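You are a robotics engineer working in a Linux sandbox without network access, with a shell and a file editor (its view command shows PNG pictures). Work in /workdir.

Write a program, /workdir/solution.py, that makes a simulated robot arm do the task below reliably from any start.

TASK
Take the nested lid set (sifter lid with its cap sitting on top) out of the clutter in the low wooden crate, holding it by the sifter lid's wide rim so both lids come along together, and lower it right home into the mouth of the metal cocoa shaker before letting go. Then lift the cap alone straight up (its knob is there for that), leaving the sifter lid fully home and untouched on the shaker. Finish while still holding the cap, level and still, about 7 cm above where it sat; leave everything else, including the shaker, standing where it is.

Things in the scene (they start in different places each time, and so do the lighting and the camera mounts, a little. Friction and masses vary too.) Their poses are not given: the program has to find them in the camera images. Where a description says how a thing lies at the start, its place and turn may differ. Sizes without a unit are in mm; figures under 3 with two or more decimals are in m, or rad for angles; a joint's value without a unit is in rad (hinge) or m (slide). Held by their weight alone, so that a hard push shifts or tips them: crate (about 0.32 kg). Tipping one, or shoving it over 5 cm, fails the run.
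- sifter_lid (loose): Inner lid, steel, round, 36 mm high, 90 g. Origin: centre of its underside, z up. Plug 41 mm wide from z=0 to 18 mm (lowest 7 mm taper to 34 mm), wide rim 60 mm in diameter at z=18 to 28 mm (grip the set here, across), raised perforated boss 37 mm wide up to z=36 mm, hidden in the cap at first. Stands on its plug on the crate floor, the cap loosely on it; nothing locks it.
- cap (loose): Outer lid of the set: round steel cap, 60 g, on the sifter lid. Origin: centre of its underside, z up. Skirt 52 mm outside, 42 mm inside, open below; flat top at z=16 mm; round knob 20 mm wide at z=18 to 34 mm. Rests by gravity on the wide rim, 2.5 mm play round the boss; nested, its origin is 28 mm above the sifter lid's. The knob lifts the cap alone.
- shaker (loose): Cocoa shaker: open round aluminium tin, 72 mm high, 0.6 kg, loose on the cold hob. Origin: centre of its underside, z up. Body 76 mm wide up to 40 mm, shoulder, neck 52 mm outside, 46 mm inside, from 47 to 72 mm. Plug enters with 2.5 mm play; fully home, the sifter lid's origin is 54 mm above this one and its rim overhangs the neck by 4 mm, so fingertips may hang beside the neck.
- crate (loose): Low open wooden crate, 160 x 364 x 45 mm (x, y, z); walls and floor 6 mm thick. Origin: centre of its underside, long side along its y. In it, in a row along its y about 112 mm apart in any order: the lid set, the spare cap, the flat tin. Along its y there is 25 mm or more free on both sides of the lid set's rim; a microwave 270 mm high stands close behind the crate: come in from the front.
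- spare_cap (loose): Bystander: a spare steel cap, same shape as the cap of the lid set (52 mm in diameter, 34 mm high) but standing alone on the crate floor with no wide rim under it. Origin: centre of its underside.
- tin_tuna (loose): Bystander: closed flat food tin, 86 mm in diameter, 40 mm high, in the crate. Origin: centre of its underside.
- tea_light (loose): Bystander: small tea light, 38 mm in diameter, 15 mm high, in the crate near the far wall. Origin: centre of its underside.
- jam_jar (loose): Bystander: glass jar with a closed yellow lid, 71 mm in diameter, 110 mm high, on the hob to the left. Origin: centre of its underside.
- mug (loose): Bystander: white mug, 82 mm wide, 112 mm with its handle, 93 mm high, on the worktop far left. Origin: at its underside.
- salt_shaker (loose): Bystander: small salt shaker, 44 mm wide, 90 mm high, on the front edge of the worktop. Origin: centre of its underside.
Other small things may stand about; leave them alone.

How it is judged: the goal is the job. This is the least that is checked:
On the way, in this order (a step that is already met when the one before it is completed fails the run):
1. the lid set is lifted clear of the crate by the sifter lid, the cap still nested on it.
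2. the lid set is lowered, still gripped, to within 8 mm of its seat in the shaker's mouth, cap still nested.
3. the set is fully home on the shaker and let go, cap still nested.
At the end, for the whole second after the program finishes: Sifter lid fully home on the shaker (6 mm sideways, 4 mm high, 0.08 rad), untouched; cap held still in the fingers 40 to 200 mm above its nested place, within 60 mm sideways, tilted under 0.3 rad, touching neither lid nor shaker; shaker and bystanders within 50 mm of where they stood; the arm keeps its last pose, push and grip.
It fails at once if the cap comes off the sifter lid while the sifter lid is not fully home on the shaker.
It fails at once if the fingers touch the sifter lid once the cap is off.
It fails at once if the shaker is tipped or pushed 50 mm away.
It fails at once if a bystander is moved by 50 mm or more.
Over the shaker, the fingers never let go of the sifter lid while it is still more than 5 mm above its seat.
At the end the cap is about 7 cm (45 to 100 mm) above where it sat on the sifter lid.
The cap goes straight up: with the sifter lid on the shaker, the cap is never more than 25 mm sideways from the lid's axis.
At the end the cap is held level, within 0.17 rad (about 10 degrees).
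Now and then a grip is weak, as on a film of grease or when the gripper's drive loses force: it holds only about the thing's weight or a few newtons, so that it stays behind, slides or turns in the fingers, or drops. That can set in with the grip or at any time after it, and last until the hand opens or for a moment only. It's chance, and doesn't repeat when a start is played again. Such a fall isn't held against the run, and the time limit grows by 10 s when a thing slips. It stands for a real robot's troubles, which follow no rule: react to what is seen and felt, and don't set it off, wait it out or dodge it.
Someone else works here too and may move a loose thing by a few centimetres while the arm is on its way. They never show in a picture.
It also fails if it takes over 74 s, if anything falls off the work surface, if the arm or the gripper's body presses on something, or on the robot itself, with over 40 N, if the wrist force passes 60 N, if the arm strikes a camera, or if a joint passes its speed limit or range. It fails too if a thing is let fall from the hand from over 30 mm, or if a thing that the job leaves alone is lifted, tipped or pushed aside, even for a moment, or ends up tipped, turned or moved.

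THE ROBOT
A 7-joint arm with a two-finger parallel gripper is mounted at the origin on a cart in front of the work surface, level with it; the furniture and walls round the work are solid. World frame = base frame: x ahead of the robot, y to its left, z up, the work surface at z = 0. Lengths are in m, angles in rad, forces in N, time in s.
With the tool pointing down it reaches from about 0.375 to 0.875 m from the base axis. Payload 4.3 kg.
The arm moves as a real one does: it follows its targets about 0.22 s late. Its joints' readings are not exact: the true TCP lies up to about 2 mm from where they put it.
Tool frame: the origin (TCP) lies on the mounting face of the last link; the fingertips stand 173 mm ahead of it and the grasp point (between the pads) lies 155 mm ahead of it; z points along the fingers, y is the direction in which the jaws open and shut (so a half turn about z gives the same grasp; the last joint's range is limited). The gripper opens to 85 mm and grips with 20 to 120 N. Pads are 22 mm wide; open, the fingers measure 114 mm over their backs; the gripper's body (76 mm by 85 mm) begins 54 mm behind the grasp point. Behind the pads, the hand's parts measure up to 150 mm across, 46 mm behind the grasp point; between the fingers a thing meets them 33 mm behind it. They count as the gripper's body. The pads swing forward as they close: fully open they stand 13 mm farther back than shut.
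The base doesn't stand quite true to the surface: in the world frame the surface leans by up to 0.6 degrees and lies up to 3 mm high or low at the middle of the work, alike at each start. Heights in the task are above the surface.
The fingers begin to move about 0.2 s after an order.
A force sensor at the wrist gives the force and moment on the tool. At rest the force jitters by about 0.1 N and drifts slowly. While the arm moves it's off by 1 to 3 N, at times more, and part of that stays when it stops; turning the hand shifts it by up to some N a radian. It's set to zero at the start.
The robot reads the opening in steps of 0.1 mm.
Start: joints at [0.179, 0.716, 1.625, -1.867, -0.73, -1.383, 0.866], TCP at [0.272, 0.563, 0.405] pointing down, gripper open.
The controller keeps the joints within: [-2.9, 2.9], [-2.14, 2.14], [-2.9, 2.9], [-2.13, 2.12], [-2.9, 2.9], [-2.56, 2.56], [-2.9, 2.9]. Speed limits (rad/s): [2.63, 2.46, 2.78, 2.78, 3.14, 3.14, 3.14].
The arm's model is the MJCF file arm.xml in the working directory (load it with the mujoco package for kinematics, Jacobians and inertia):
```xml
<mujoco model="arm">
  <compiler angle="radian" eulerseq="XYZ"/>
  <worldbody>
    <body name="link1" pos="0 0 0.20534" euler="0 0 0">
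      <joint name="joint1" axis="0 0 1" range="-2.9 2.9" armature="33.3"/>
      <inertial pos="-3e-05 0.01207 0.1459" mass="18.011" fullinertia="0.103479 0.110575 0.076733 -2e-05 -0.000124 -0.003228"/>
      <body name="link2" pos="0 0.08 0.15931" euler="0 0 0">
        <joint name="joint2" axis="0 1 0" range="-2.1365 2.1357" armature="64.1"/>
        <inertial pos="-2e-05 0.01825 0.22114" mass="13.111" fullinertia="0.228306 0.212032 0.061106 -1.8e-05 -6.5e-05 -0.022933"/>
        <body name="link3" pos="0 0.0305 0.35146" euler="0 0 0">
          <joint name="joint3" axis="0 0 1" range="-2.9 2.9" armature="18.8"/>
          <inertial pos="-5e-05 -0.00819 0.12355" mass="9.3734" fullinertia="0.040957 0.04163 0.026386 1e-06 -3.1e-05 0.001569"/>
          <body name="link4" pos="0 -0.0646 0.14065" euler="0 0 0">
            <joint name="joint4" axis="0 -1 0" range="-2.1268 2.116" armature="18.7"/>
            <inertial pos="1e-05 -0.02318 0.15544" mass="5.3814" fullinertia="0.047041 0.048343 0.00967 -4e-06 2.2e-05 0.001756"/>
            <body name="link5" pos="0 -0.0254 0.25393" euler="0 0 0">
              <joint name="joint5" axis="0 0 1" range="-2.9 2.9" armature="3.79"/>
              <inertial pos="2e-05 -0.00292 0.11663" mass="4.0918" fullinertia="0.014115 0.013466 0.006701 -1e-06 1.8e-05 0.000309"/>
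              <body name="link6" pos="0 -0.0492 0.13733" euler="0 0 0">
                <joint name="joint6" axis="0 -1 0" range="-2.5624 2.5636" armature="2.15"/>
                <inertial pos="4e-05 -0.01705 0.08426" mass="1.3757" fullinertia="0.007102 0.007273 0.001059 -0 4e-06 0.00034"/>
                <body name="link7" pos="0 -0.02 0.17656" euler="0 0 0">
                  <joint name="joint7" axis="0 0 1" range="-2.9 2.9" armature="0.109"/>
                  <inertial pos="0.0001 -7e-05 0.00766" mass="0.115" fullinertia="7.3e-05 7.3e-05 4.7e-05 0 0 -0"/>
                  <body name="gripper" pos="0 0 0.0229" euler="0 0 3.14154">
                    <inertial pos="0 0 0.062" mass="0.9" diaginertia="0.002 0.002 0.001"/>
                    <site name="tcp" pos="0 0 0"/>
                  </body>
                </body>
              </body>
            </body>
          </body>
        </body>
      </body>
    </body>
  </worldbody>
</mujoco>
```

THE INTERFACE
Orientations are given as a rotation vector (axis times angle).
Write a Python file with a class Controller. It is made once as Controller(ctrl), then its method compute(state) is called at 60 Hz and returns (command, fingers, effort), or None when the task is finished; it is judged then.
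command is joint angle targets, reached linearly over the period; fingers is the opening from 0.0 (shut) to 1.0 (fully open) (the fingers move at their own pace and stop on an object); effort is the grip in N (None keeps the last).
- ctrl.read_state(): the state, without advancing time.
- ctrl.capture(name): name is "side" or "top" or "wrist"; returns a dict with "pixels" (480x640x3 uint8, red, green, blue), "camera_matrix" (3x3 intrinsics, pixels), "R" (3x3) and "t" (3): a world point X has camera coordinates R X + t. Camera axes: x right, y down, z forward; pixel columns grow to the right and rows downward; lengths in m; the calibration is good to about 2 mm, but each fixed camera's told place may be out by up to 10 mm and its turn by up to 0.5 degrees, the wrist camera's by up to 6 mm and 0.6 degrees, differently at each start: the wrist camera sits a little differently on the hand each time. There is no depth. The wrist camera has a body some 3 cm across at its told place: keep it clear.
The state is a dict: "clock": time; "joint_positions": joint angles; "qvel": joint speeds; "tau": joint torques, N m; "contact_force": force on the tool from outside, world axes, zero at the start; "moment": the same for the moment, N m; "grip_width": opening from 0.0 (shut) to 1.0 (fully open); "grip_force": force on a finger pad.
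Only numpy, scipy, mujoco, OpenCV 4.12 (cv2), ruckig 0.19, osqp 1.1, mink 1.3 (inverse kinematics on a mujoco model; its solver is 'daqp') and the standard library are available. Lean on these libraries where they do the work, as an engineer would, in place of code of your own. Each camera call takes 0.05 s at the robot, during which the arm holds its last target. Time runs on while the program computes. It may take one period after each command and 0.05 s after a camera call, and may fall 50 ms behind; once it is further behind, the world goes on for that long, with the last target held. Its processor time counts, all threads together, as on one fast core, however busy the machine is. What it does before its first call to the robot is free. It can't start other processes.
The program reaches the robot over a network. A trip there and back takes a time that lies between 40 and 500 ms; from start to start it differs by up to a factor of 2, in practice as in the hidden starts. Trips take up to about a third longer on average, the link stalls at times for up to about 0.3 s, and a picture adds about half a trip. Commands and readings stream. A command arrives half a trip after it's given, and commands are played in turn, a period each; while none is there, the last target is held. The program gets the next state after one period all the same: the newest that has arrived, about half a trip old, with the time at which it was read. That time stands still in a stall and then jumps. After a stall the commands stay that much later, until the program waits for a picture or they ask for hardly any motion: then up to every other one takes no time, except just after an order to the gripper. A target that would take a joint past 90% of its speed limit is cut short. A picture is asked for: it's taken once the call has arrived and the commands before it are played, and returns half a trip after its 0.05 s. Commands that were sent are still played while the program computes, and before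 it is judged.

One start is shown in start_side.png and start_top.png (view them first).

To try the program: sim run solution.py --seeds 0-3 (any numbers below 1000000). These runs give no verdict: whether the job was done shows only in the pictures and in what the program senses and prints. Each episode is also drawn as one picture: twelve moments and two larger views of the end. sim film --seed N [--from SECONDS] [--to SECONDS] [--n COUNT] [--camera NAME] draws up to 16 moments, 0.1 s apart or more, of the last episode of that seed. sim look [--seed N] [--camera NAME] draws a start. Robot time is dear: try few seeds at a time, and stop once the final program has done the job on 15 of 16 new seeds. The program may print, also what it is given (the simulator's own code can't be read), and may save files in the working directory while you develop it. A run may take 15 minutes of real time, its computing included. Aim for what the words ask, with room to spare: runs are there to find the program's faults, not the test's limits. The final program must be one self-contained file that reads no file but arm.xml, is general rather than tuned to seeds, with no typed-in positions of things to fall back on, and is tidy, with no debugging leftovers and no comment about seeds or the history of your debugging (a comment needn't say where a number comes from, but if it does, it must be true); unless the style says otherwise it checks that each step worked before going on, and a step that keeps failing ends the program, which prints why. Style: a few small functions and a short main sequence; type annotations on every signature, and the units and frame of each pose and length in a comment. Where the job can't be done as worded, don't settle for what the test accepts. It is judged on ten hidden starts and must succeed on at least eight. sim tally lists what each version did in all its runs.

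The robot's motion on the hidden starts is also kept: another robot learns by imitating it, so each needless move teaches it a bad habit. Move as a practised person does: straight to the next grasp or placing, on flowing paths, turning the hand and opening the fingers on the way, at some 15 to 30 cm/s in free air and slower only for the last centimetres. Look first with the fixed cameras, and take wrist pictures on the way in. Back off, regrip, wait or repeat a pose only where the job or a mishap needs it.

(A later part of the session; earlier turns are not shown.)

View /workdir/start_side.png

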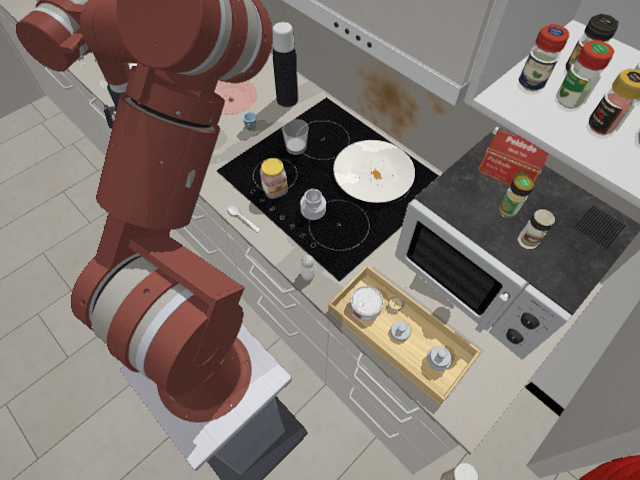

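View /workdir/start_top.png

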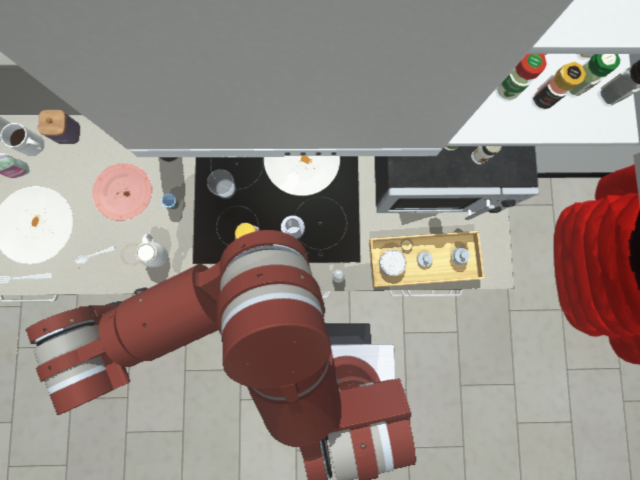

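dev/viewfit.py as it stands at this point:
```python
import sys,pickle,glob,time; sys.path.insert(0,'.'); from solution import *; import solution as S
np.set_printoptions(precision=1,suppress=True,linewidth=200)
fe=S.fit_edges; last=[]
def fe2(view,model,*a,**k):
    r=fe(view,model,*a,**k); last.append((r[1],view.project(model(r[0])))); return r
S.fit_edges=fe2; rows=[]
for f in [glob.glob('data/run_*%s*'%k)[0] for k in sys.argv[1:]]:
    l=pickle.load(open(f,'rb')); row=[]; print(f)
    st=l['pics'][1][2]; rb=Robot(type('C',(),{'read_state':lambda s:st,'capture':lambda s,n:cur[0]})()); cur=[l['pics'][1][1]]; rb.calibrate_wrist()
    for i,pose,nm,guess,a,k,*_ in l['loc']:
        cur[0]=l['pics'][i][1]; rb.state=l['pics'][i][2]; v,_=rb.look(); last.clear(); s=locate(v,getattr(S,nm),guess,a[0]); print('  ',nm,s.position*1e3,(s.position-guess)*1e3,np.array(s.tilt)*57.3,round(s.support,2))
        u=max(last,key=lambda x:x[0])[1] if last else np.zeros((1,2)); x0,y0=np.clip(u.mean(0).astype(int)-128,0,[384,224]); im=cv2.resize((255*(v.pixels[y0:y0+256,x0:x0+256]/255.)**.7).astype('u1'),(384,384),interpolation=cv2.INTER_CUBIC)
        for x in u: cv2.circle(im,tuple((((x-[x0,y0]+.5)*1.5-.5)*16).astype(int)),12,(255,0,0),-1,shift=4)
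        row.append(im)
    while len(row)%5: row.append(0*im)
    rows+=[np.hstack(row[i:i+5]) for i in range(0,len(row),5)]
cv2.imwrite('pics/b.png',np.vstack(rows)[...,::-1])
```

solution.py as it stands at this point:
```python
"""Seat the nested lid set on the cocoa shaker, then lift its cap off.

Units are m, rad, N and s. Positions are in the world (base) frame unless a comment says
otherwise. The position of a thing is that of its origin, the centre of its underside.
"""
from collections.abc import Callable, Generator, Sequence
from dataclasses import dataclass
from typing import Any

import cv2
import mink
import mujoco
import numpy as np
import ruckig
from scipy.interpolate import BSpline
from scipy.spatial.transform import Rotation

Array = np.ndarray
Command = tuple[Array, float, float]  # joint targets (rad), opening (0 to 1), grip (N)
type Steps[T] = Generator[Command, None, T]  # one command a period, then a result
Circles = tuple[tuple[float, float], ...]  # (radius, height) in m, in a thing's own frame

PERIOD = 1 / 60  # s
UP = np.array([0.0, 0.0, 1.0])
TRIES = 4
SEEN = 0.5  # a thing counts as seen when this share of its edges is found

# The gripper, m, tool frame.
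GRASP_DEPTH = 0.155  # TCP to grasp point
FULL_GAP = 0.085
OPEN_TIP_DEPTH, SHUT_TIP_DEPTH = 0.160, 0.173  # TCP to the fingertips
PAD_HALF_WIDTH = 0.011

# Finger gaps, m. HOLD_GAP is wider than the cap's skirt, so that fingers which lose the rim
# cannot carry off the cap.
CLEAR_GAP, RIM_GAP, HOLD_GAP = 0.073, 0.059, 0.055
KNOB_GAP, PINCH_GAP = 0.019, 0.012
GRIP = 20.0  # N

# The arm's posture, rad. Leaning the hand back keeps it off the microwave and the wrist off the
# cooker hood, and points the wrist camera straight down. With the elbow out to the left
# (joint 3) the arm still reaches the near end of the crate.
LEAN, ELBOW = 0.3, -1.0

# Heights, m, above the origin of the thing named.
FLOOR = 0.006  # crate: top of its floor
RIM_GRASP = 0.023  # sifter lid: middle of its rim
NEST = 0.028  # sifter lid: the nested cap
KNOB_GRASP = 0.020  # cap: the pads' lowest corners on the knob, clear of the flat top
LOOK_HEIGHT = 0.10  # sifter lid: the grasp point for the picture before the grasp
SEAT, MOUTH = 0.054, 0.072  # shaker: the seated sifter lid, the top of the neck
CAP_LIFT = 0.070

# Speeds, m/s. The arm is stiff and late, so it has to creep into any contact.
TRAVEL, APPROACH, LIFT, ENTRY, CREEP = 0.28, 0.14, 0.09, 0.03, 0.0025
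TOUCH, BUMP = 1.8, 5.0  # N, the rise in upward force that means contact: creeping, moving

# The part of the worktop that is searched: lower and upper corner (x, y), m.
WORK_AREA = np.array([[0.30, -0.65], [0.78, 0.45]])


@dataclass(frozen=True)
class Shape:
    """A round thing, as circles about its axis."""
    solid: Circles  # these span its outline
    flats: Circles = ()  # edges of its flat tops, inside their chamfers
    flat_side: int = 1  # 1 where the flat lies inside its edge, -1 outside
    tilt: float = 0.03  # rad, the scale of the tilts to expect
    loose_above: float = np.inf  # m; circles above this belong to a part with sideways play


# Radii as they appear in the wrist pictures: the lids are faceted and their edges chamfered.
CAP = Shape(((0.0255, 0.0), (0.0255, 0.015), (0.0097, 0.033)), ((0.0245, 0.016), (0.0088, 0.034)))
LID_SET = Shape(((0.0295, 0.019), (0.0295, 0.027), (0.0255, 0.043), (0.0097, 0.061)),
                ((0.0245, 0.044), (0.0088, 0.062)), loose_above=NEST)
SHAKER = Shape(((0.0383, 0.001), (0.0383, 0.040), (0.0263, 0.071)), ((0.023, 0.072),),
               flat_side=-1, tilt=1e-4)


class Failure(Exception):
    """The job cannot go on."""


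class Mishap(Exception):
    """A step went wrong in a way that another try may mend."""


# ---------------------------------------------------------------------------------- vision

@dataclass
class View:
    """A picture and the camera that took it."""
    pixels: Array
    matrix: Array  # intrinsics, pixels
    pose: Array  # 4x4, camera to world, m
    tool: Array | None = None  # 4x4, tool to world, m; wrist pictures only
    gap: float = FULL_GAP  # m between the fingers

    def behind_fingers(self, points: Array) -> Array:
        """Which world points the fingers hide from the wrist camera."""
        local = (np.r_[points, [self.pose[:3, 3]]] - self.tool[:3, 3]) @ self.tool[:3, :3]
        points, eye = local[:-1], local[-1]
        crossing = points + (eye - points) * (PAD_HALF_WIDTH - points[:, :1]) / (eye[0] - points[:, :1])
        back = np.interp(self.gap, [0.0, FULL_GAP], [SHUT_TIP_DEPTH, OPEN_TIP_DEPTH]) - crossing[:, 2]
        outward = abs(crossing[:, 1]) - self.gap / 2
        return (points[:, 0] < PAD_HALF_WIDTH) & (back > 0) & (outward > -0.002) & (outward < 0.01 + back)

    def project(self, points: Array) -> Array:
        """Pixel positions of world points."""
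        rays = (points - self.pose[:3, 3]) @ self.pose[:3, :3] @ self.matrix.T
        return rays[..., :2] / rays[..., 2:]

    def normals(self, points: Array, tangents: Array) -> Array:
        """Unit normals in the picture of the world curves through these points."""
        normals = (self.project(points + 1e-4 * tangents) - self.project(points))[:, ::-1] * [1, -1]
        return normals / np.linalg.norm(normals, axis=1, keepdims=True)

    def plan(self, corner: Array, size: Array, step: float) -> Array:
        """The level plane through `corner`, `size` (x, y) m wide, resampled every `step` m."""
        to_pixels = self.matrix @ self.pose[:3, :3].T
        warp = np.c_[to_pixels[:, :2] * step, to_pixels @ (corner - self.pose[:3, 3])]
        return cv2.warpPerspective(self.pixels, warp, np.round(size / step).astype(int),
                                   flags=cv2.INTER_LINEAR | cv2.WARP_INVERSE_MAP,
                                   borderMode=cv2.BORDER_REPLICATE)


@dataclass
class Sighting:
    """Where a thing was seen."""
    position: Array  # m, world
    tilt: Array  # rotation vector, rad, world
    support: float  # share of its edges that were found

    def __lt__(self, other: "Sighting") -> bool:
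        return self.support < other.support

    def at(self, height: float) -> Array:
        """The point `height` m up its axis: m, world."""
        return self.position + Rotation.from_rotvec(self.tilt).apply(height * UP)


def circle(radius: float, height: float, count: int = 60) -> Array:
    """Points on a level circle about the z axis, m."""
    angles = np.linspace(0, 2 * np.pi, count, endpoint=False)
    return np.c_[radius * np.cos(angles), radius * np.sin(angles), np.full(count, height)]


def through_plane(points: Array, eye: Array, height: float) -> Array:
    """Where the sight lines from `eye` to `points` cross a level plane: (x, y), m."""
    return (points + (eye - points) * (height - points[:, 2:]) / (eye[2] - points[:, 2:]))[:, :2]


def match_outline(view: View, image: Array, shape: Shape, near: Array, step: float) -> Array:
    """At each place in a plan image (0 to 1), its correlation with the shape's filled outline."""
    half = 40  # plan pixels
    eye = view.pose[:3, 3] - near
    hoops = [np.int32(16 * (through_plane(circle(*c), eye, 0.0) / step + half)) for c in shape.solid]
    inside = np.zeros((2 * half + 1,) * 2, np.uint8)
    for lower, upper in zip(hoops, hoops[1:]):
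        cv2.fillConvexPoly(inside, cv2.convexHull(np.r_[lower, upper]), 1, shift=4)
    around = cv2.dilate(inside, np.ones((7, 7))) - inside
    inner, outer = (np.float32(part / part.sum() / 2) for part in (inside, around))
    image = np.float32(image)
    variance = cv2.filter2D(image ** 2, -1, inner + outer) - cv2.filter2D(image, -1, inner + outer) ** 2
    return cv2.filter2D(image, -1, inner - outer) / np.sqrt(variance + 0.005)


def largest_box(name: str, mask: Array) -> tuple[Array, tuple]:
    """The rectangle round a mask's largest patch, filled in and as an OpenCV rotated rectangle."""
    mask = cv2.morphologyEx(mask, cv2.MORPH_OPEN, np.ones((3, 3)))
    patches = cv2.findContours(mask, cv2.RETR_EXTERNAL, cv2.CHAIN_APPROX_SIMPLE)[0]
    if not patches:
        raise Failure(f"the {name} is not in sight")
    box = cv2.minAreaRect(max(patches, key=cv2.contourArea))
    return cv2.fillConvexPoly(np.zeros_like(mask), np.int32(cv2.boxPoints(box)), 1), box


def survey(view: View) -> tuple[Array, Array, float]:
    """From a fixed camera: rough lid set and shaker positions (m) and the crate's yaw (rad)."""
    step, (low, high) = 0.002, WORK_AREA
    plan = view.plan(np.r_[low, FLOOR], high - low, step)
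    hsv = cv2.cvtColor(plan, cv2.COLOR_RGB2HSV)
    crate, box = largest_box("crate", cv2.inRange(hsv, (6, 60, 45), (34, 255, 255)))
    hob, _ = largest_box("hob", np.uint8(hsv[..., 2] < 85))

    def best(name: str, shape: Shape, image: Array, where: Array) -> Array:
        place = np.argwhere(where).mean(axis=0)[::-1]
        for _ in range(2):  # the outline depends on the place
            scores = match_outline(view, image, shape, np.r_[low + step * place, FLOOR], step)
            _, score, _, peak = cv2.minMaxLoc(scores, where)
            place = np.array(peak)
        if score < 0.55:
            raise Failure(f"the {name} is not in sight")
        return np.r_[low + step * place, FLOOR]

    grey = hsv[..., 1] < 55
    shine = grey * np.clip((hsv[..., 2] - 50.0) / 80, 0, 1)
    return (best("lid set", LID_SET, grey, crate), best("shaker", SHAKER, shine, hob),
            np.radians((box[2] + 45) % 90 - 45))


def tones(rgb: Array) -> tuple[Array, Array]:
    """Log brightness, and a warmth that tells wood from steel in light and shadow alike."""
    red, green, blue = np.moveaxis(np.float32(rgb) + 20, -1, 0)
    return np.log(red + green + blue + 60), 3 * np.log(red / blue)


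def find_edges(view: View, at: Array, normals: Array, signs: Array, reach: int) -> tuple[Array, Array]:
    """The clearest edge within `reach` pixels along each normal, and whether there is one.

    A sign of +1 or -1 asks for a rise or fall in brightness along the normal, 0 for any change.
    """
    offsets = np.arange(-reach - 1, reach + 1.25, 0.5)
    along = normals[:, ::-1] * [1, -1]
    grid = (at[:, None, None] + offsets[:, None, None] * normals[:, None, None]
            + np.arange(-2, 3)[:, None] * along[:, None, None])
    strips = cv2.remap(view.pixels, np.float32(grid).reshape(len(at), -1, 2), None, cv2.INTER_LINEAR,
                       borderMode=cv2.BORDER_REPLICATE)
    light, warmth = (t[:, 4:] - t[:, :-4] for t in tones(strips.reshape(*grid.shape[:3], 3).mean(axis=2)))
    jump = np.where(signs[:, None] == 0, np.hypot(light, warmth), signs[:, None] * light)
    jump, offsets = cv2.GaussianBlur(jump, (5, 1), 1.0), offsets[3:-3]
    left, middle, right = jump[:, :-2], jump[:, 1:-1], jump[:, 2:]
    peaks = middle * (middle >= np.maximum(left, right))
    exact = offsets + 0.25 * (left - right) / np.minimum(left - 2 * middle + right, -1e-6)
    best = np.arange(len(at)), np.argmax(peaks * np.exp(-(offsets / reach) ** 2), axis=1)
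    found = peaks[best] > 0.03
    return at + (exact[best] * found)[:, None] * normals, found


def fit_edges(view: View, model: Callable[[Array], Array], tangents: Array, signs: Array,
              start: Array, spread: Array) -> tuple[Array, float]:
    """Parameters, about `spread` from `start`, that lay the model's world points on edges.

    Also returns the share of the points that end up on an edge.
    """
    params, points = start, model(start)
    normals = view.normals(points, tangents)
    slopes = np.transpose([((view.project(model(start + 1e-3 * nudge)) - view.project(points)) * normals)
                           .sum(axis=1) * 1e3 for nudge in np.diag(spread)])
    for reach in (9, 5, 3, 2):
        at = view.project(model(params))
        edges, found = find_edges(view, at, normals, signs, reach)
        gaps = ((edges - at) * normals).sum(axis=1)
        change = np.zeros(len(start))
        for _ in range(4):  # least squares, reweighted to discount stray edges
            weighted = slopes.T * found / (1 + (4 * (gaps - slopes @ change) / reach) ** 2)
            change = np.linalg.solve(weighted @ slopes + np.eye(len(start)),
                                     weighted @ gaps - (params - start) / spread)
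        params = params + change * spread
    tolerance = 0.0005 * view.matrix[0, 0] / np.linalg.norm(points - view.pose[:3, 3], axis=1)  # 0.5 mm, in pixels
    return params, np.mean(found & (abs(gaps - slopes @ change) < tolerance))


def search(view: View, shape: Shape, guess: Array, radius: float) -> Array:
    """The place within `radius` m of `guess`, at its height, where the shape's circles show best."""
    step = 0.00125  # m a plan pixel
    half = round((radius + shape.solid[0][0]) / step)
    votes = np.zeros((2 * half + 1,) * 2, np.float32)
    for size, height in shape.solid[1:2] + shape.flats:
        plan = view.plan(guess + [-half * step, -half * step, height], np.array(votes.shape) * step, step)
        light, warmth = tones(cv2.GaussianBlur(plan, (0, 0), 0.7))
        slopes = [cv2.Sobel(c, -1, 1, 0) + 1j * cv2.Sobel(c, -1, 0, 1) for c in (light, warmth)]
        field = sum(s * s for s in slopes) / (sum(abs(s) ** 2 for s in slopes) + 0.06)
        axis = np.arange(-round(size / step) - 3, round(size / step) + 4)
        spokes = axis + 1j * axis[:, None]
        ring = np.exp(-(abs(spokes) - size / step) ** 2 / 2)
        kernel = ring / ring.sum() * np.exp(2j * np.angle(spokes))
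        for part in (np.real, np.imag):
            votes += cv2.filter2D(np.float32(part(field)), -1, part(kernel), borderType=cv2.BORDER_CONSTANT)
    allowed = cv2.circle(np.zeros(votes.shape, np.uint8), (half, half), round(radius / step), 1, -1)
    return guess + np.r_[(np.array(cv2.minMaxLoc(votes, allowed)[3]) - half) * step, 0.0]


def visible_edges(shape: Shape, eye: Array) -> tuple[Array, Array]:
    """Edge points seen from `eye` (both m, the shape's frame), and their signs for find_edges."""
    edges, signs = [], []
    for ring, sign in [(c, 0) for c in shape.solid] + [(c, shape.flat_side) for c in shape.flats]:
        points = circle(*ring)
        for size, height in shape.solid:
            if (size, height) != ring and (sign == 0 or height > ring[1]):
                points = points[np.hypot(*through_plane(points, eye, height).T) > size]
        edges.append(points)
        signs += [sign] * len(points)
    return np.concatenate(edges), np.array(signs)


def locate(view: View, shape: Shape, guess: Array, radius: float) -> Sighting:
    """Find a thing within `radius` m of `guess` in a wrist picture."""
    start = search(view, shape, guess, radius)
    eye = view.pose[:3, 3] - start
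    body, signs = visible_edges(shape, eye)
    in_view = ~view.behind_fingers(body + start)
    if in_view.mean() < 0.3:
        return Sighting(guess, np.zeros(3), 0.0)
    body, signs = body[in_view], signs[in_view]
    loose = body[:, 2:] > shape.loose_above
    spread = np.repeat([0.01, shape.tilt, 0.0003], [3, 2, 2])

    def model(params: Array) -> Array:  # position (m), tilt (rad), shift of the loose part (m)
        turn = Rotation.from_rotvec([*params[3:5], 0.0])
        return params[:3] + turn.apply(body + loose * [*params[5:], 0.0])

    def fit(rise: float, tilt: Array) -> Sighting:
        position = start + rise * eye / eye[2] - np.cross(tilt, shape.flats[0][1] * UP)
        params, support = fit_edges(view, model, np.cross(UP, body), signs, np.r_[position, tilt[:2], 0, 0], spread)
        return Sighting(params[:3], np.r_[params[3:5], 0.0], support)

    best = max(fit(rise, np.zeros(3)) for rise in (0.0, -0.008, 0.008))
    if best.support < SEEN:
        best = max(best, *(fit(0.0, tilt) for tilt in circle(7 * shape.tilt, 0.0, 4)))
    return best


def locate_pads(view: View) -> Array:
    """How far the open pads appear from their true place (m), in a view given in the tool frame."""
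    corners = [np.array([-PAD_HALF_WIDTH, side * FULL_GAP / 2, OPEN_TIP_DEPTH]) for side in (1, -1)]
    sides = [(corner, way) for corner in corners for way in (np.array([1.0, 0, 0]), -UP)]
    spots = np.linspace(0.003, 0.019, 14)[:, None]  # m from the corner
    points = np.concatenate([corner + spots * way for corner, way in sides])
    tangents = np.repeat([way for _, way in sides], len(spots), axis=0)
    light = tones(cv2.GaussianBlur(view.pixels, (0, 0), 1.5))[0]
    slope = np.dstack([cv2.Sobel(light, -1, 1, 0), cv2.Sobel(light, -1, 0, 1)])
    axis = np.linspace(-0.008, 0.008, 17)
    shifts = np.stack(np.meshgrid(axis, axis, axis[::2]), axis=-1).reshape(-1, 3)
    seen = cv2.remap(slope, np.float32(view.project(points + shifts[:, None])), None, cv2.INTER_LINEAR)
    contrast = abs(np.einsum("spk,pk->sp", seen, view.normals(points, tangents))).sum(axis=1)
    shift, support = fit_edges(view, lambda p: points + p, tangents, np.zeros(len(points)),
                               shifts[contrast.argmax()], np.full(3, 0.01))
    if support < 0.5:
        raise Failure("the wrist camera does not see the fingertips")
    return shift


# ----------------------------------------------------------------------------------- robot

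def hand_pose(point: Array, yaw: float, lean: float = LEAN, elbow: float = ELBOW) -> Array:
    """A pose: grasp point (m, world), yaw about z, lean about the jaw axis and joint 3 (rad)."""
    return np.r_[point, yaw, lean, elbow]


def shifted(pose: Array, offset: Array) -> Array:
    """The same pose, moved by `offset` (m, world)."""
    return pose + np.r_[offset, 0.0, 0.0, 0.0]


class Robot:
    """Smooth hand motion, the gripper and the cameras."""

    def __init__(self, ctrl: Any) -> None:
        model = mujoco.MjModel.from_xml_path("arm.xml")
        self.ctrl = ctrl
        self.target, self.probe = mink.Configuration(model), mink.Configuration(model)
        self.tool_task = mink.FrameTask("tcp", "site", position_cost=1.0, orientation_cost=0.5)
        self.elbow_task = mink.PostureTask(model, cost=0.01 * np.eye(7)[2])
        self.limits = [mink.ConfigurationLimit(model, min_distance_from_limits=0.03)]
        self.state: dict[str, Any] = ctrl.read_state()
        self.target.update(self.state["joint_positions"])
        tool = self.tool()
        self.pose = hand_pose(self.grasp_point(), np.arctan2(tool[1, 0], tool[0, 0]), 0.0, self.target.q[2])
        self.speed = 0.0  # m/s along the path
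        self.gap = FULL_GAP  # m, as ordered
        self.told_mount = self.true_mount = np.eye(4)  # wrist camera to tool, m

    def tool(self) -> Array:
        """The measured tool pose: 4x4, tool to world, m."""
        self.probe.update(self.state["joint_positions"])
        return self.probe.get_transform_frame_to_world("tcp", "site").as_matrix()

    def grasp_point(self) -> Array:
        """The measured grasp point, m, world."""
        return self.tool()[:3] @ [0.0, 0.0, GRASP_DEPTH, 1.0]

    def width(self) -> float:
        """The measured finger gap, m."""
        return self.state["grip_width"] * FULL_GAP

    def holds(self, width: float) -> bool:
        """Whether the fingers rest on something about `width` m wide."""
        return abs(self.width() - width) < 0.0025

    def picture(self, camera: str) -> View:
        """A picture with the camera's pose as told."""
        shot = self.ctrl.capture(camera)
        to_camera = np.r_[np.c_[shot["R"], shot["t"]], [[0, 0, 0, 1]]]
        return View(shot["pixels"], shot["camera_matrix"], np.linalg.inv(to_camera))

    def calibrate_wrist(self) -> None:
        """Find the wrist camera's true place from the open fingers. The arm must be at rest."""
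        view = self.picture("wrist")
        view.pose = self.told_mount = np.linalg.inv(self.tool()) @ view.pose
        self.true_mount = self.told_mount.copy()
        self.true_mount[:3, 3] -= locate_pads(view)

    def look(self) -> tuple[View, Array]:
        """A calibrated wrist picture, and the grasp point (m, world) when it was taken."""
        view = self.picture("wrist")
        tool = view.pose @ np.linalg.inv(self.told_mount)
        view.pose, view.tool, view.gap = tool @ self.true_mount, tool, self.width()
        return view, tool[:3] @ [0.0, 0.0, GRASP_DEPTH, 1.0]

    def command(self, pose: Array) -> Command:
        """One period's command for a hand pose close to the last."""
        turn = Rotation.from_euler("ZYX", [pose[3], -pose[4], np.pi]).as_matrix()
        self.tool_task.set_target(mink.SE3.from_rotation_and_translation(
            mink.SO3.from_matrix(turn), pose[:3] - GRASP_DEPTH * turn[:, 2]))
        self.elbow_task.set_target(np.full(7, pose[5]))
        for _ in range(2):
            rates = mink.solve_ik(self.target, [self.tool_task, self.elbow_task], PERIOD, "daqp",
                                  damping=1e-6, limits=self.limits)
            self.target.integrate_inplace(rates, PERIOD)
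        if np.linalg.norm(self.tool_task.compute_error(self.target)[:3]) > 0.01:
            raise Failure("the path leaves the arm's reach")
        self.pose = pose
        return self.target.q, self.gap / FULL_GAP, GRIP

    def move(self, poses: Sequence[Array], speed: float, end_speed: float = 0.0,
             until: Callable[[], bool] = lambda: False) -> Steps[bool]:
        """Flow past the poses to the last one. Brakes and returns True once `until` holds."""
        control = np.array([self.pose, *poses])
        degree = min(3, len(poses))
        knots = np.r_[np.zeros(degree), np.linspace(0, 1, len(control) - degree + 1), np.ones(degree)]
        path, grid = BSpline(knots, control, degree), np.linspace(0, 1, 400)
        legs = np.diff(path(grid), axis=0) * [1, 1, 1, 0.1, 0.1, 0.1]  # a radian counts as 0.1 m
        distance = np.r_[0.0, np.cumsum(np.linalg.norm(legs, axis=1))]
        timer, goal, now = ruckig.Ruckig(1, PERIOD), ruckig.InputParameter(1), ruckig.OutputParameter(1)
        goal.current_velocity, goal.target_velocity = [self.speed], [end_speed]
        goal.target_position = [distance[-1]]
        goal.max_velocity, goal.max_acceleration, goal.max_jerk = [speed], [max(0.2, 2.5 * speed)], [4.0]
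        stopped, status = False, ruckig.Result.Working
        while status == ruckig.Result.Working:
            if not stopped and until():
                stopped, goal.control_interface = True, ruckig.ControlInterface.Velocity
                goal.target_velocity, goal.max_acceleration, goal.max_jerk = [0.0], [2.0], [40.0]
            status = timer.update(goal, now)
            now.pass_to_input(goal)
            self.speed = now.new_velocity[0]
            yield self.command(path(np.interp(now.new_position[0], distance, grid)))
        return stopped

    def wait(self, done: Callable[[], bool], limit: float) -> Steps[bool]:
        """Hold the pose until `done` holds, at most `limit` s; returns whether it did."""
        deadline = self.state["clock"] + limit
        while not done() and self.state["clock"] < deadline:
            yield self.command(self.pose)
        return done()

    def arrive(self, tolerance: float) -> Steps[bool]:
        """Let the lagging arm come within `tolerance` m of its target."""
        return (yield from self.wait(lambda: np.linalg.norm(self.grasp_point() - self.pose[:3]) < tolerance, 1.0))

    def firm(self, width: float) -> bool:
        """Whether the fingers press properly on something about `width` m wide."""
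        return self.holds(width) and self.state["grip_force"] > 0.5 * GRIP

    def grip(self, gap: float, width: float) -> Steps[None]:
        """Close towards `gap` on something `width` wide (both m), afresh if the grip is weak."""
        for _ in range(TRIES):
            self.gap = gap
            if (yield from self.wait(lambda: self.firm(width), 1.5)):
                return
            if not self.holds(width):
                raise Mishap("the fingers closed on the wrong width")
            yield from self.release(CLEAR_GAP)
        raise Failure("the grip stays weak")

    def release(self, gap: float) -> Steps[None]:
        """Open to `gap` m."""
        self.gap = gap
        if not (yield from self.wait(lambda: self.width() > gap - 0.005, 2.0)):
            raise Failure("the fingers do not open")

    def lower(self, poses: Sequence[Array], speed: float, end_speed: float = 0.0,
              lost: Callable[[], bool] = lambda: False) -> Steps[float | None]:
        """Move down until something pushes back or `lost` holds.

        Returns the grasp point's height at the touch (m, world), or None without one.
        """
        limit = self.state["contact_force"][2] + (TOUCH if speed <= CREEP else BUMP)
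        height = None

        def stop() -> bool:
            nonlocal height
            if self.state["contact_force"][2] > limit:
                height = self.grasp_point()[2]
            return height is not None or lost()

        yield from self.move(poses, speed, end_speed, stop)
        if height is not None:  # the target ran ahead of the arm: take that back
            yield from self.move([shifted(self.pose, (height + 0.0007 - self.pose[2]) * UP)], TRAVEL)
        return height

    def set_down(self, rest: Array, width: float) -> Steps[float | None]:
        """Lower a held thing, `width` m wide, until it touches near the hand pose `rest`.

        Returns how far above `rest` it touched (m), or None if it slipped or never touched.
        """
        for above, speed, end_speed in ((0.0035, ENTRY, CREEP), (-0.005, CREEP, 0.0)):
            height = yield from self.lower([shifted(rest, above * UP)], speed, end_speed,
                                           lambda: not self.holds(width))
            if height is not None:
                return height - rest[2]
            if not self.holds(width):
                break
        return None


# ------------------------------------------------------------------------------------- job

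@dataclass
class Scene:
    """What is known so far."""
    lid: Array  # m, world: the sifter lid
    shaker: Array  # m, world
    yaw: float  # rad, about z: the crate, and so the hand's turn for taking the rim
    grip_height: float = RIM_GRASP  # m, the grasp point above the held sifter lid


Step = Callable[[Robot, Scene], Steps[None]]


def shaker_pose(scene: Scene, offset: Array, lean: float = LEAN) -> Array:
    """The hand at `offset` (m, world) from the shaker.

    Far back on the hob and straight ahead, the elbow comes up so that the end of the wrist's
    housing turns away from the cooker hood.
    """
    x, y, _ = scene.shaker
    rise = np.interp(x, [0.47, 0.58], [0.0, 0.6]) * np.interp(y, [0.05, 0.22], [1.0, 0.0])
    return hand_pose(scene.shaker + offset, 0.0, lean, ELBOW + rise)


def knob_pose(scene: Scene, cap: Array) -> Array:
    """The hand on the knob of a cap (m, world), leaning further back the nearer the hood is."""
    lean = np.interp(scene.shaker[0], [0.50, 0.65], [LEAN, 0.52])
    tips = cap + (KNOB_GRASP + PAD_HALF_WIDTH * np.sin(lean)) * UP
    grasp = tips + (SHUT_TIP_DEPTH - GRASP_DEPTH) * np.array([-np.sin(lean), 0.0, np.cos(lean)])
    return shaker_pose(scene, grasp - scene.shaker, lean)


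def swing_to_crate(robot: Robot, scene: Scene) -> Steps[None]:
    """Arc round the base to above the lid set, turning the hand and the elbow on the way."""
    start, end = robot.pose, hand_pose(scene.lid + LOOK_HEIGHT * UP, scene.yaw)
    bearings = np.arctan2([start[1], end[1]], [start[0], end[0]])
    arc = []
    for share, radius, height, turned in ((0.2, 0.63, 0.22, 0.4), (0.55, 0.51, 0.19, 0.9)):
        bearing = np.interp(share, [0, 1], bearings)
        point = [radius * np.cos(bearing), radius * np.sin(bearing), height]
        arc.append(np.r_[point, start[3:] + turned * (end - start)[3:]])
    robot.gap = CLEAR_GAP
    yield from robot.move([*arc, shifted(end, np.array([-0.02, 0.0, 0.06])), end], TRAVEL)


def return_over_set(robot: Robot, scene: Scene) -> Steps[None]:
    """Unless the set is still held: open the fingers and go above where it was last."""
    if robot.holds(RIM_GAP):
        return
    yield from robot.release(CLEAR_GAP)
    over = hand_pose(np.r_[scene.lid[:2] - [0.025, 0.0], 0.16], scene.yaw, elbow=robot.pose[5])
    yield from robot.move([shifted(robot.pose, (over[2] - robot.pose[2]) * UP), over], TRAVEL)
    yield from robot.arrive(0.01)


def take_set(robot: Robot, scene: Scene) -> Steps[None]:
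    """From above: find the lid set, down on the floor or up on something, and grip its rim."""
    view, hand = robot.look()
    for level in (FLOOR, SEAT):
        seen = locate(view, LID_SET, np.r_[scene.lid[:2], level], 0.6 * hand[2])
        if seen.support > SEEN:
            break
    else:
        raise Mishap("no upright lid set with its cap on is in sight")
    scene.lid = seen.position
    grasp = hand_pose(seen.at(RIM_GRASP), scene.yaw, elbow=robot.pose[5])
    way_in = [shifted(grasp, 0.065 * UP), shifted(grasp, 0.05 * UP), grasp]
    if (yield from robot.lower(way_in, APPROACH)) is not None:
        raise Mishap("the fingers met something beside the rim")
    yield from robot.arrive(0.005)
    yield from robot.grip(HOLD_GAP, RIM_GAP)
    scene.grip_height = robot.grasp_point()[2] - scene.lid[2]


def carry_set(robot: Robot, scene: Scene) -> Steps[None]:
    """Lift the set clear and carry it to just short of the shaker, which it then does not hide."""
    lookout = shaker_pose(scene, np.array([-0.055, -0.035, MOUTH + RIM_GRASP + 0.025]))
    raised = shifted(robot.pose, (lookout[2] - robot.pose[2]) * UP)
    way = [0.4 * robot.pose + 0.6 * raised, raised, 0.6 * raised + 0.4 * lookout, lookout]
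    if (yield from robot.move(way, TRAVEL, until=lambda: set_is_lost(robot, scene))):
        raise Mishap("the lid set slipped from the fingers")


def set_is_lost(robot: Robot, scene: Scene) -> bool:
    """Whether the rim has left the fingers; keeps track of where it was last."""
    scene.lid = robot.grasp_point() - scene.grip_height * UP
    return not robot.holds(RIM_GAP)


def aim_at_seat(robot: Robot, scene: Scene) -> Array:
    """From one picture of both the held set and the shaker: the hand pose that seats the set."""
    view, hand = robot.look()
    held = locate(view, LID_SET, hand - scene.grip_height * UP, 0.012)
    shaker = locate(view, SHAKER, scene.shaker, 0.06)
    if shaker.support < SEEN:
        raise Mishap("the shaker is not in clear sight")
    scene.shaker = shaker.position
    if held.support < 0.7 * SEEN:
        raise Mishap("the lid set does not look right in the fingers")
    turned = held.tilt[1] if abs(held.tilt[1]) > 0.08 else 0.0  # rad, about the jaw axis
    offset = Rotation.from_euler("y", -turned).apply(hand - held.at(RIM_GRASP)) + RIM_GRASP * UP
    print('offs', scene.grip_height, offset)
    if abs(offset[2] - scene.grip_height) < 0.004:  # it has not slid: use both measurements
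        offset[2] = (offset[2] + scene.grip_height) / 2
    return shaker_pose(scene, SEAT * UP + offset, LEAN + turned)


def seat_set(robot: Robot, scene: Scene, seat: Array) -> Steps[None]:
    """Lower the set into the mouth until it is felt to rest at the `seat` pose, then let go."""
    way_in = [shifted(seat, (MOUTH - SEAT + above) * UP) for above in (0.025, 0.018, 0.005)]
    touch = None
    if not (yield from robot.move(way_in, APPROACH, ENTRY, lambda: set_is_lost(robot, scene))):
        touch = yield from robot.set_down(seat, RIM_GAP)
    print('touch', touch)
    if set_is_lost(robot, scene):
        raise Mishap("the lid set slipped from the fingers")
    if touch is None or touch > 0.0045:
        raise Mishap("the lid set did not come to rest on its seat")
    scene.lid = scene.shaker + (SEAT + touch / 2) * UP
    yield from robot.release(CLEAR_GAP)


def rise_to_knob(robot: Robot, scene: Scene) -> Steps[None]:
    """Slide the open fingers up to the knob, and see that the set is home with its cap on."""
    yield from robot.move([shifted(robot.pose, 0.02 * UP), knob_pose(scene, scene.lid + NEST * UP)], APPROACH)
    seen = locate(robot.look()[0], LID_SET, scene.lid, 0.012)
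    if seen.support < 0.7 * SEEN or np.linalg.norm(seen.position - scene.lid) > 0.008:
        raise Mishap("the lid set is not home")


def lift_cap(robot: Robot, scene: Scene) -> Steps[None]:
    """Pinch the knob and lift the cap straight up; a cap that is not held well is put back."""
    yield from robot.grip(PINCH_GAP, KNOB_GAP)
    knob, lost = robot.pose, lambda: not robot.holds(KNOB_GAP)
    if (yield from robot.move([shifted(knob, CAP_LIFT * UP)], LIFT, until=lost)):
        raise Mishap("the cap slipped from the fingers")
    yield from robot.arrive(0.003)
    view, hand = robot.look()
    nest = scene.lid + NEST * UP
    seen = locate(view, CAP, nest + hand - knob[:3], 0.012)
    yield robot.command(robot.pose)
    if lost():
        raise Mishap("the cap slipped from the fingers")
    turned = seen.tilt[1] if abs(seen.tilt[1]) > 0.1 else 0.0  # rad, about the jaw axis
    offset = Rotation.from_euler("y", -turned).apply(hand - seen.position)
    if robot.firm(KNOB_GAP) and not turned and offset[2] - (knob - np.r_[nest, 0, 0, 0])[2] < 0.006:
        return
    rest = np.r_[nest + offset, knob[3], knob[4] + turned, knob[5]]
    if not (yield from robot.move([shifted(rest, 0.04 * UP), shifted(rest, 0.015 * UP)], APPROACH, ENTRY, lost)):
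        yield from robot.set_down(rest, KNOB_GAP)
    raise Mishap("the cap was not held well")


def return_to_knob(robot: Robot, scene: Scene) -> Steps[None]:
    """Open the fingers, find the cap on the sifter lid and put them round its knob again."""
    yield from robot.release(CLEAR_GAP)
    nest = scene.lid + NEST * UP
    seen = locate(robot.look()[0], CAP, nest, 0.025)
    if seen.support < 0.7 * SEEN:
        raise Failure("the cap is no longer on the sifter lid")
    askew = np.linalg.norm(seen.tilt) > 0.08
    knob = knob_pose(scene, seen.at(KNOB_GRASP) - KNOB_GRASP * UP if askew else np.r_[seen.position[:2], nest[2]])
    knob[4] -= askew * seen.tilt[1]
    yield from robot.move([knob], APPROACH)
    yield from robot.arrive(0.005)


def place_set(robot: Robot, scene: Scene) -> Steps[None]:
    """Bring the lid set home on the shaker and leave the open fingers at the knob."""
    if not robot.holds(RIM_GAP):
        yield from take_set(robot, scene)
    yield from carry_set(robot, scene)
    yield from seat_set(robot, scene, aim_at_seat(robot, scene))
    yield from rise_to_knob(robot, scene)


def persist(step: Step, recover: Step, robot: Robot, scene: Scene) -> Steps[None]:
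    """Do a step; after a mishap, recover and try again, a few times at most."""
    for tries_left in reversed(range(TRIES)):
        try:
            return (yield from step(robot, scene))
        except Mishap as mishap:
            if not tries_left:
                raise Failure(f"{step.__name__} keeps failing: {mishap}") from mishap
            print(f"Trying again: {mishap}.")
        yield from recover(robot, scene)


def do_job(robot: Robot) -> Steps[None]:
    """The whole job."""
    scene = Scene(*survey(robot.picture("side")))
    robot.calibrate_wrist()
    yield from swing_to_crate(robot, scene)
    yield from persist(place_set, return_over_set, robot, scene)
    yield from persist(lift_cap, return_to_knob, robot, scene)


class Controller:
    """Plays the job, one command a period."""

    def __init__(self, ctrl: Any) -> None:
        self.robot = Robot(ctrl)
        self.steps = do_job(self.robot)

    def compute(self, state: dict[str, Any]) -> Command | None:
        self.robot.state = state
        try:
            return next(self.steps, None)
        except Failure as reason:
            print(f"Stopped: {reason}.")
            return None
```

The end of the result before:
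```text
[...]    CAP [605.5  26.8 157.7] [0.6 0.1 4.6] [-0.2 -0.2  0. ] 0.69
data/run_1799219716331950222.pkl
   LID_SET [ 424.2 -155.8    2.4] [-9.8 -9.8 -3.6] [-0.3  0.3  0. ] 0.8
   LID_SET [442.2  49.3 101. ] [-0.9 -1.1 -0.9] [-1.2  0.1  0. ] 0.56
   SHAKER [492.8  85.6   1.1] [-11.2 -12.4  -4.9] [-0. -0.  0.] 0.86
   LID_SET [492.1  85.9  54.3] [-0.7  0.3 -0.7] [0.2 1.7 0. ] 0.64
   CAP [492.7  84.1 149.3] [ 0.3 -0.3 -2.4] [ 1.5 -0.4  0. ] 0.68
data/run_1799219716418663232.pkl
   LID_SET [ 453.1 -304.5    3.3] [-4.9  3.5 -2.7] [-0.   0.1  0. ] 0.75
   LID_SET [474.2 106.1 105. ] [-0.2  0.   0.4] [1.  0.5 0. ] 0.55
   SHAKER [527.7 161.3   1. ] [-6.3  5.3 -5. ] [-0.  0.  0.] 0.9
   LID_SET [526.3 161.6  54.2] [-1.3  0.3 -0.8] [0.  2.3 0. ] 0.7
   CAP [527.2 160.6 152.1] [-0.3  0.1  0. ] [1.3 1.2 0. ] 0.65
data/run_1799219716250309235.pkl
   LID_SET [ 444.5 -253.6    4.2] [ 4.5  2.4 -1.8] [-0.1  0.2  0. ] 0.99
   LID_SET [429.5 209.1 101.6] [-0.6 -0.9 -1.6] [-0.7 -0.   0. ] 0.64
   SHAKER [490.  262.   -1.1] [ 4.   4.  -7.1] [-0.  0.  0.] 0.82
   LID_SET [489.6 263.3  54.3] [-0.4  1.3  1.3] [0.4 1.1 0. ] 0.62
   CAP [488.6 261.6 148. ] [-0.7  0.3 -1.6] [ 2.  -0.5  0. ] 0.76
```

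```bash
cd /workdir; sed -e 's/(384,384)/(768,768)/; s/\*1.5-.5/*3-.5/; s/,12,(255/,24,(255/' -e "s/row.append(im)/row+=[im] if a[0]<.02 and nm!='x' and len(row)<2 and (nm=='CAP' or guess[2]>.08) else []/" -e 's/len(row)%5/len(row)%2/; s/i+5\]) for i in range(0,len(row),5)/i+2]) for i in range(0,len(row),2)/' dev/viewfit.py > dev/viewbig.py; python dev/viewbig.py 339535915 331950222 >/dev/null
```

View /workdir/pics/b.png

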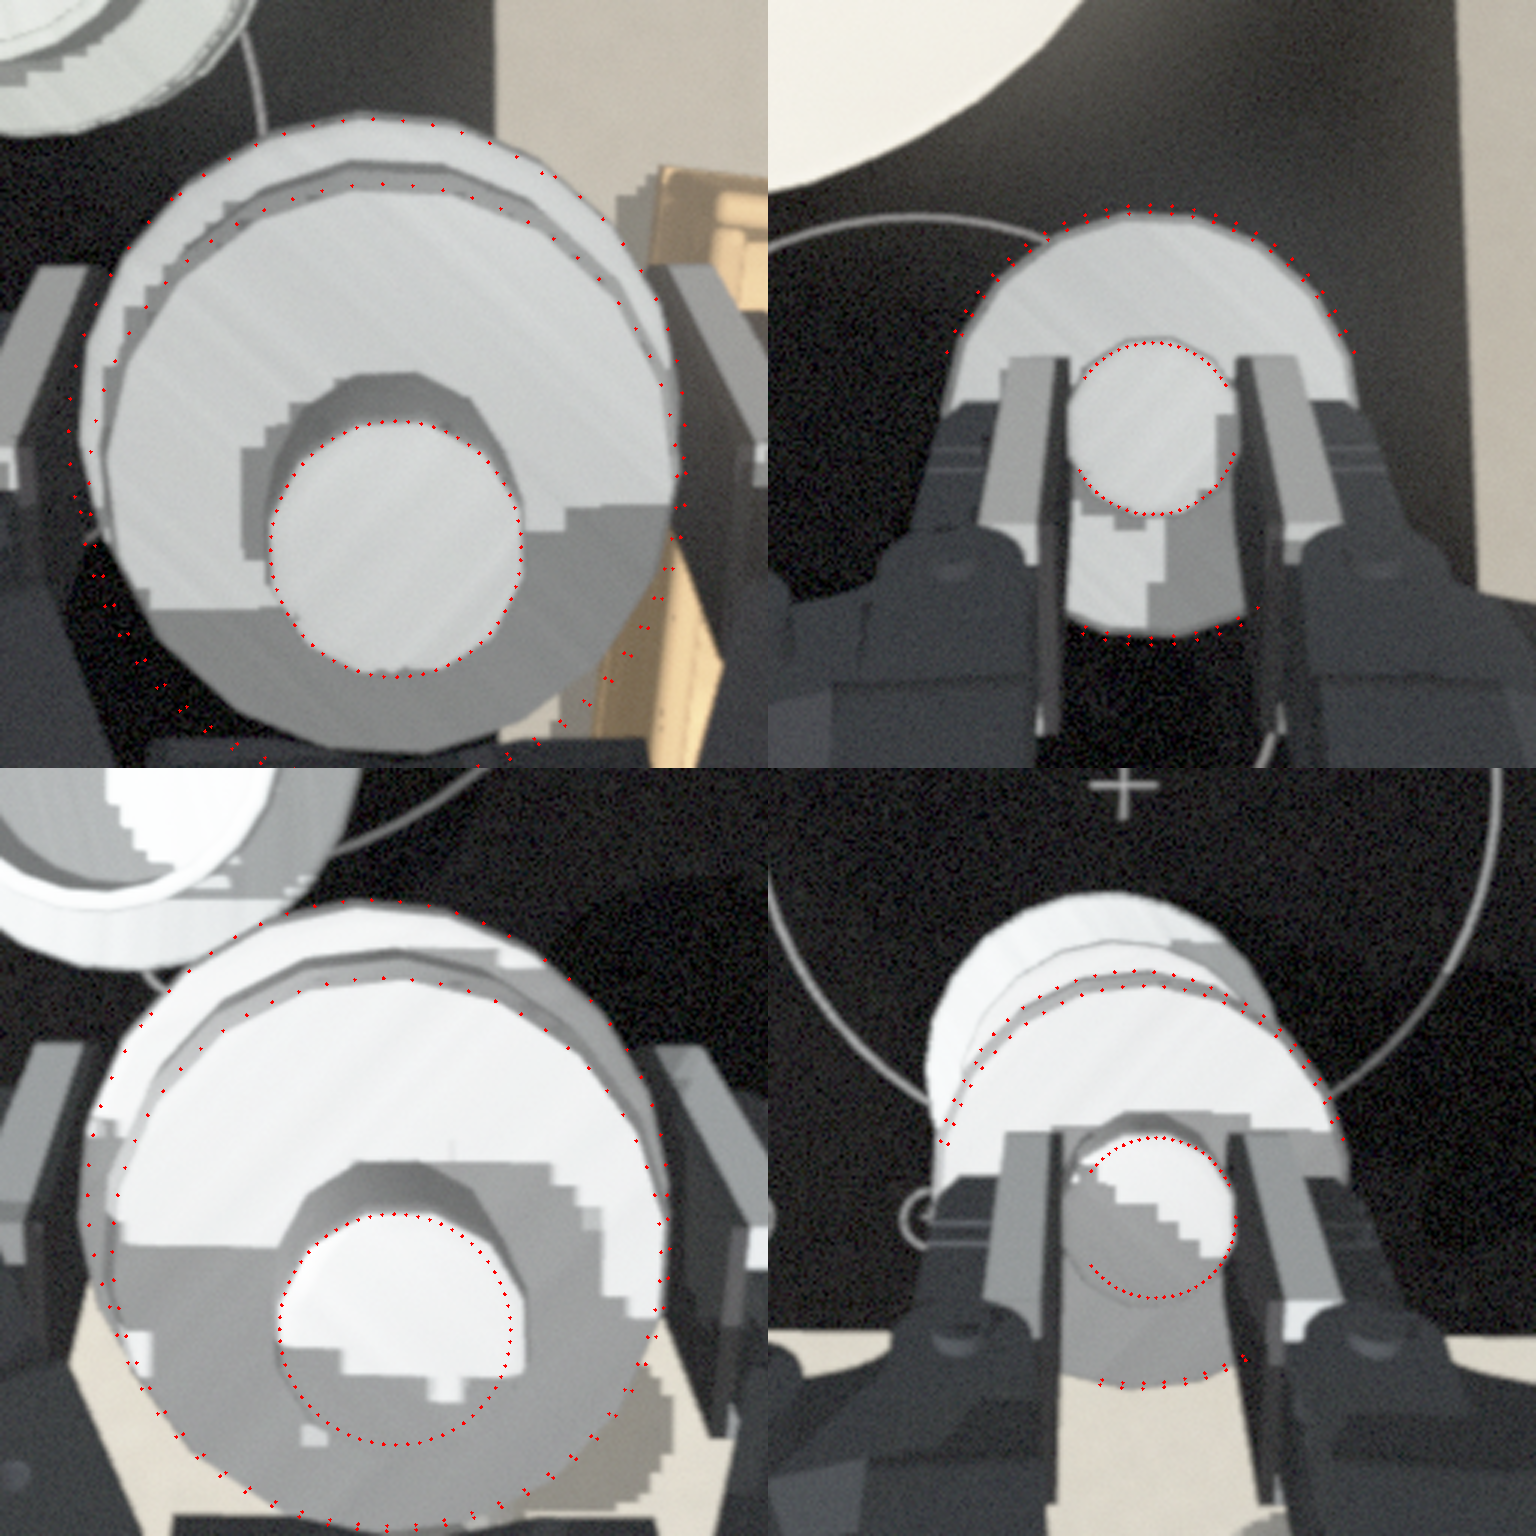

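```bash
cd /workdir; python - <<'E'
s=open('solution.py').read()
s=s.replace("        points = circle(*ring)\n","        points = circle(*ring, round(2400 * ring[0]))\n").replace("0.0088","0.0093").replace("0.0245","0.0247").replace("0.0097","0.0098")
s=s.replace('''    if abs(offset[2] - scene.grip_height) < 0.004:  # it has not slid: use both measurements
        offset[2] = (offset[2] + scene.grip_height) / 2''','''    if offset[2] < scene.grip_height + 0.004:  # it has not slid down: use both measurements
        offset[2] = max((offset[2] + scene.grip_height) / 2, scene.grip_height - 0.001)''')
open('solution.py','w').write(s)
E
python dev/viewfit.py 934026546 239188196 076182730 339535915 331950222 418663232 250309235
```

```text
data/run_1799219256934026546.pkl
   LID_SET [ 447.2 -435.4    4.7] [ 9.2 -3.4 -1.3] [ 0.9 -0.6  0. ] 0.67
   LID_SET [518.7 167.1 103.6] [ 0.5 -0.1 -2.4] [ 1. -1.  0.] 0.73
   SHAKER [587.  211.1   0.7] [ 9.   1.1 -5.3] [0. 0. 0.] 0.93
   LID_SET [587.6 212.7  52.5] [ 0.7  1.6 -2.1] [1.2 0.1 0. ] 0.79
   CAP [587.5 211.7 149.6] [ 0.7  0.4 -2.2] [ 1.7 -0.2  0. ] 0.79
data/run_1799219256239188196.pkl
   LID_SET [ 449.3 -256.7    1.4] [ 1.3  7.3 -4.6] [-0.4 -0.   0. ] 0.85
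   LID_SET [537.9 -22.4 100.1] [-0.3  0.2 -4. ] [ 0.7 -0.9  0. ] 0.82
   SHAKER [605.7  27.2   1.8] [-0.3  9.2 -4.2] [-0. -0.  0.] 0.93
   LID_SET [606.7  26.1  53.4] [ 0.8 -1.  -4.2] [-0.1  0.1  0. ] 0.85
data/run_1799219256076182730.pkl
   LID_SET [ 423.8 -155.8   -0.9] [-12.2  -9.8  -6.9] [-0.3 -0.5  0. ] 0.78
   LID_SET [440.2  56.6  98. ] [ 0.9 -0.9 -5.6] [-0.2 -0.5  0. ] 0.74
   SHAKER [492.6  85.5   1.1] [-11.4 -12.5  -4.9] [-0. -0.  0.] 0.84
data/run_1799219716339535915.pkl
   LID_SET [ 449.3 -256.5    1.7] [-0.7  7.5 -4.3] [-0.2 -0.   0. ] 0.86
   LID_SET [545.5 -29.  102.8] [-0.1 -0.2 -1.1] [ 0.3 -0.9  0. ] 0.83
   SHAKER [605.2  27.2   2.5] [-0.8  9.2 -3.5] [-0.  0.  0.] 0.96
   LID_SET [609.2  26.9  68.1] [ 4.  -0.2 11.5] [-1.4 -1.9  0. ] 0.74
   CAP [605.3  26.8 152.7] [ 0.4  0.  -0.4] [ 0.2 -0.4  0. ] 0.65
data/run_1799219716331950222.pkl
   LID_SET [ 424.3 -156.1   -0.3] [ -9.7 -10.1  -6.3] [-0.3 -0.3  0. ] 0.78
   LID_SET [442.3  49.7 100.4] [-0.8 -0.7 -1.5] [ 0.1 -0.4  0. ] 0.74
   SHAKER [492.8  85.5   1.2] [-11.2 -12.5  -4.8] [-0. -0.  0.] 0.88
   LID_SET [493.7  85.3  53.8] [ 0.9 -0.3 -1.3] [-0.5 -0.6  0. ] 0.78
   CAP [492.6  83.9 148.7] [ 0.3 -0.6 -3. ] [ 0.2 -0.8  0. ] 0.77
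data/run_1799219716418663232.pkl
   LID_SET [ 453.5 -304.1    2. ] [-4.5  3.9 -4. ] [ 0.6 -0.8  0. ] 0.7
   LID_SET [474.6 105.8 104.2] [ 0.1 -0.3 -0.4] [ 0.8 -0.6  0. ] 0.69
   SHAKER [527.7 161.3   0.9] [-6.3  5.3 -5.1] [-0.  0.  0.] 0.92
   LID_SET [527.1 161.5  52.7] [-0.5  0.2 -2.3] [0.1 0.8 0. ] 0.75
   CAP [527.6 160.1 151.1] [ 0.1 -0.4 -1. ] [-0.1  0.   0. ] 0.72
data/run_1799219716250309235.pkl
   LID_SET [ 444.5 -253.7    3.6] [ 4.5  2.3 -2.4] [-0.2 -0.   0. ] 0.8
   LID_SET [429.6 209.6 101.2] [-0.5 -0.4 -2. ] [ 0.4 -0.4  0. ] 0.7
   SHAKER [490.  262.   -1.1] [ 4.   4.  -7.1] [-0.  0.  0.] 0.85
   LID_SET [490.2 262.8  51.1] [ 0.2  0.8 -1.8] [ 0.1 -0.2  0. ] 0.82
   CAP [488.5 261.2 147.4] [-0.8 -0.2 -2.3] [ 0.2 -0.6  0. ] 0.92
```

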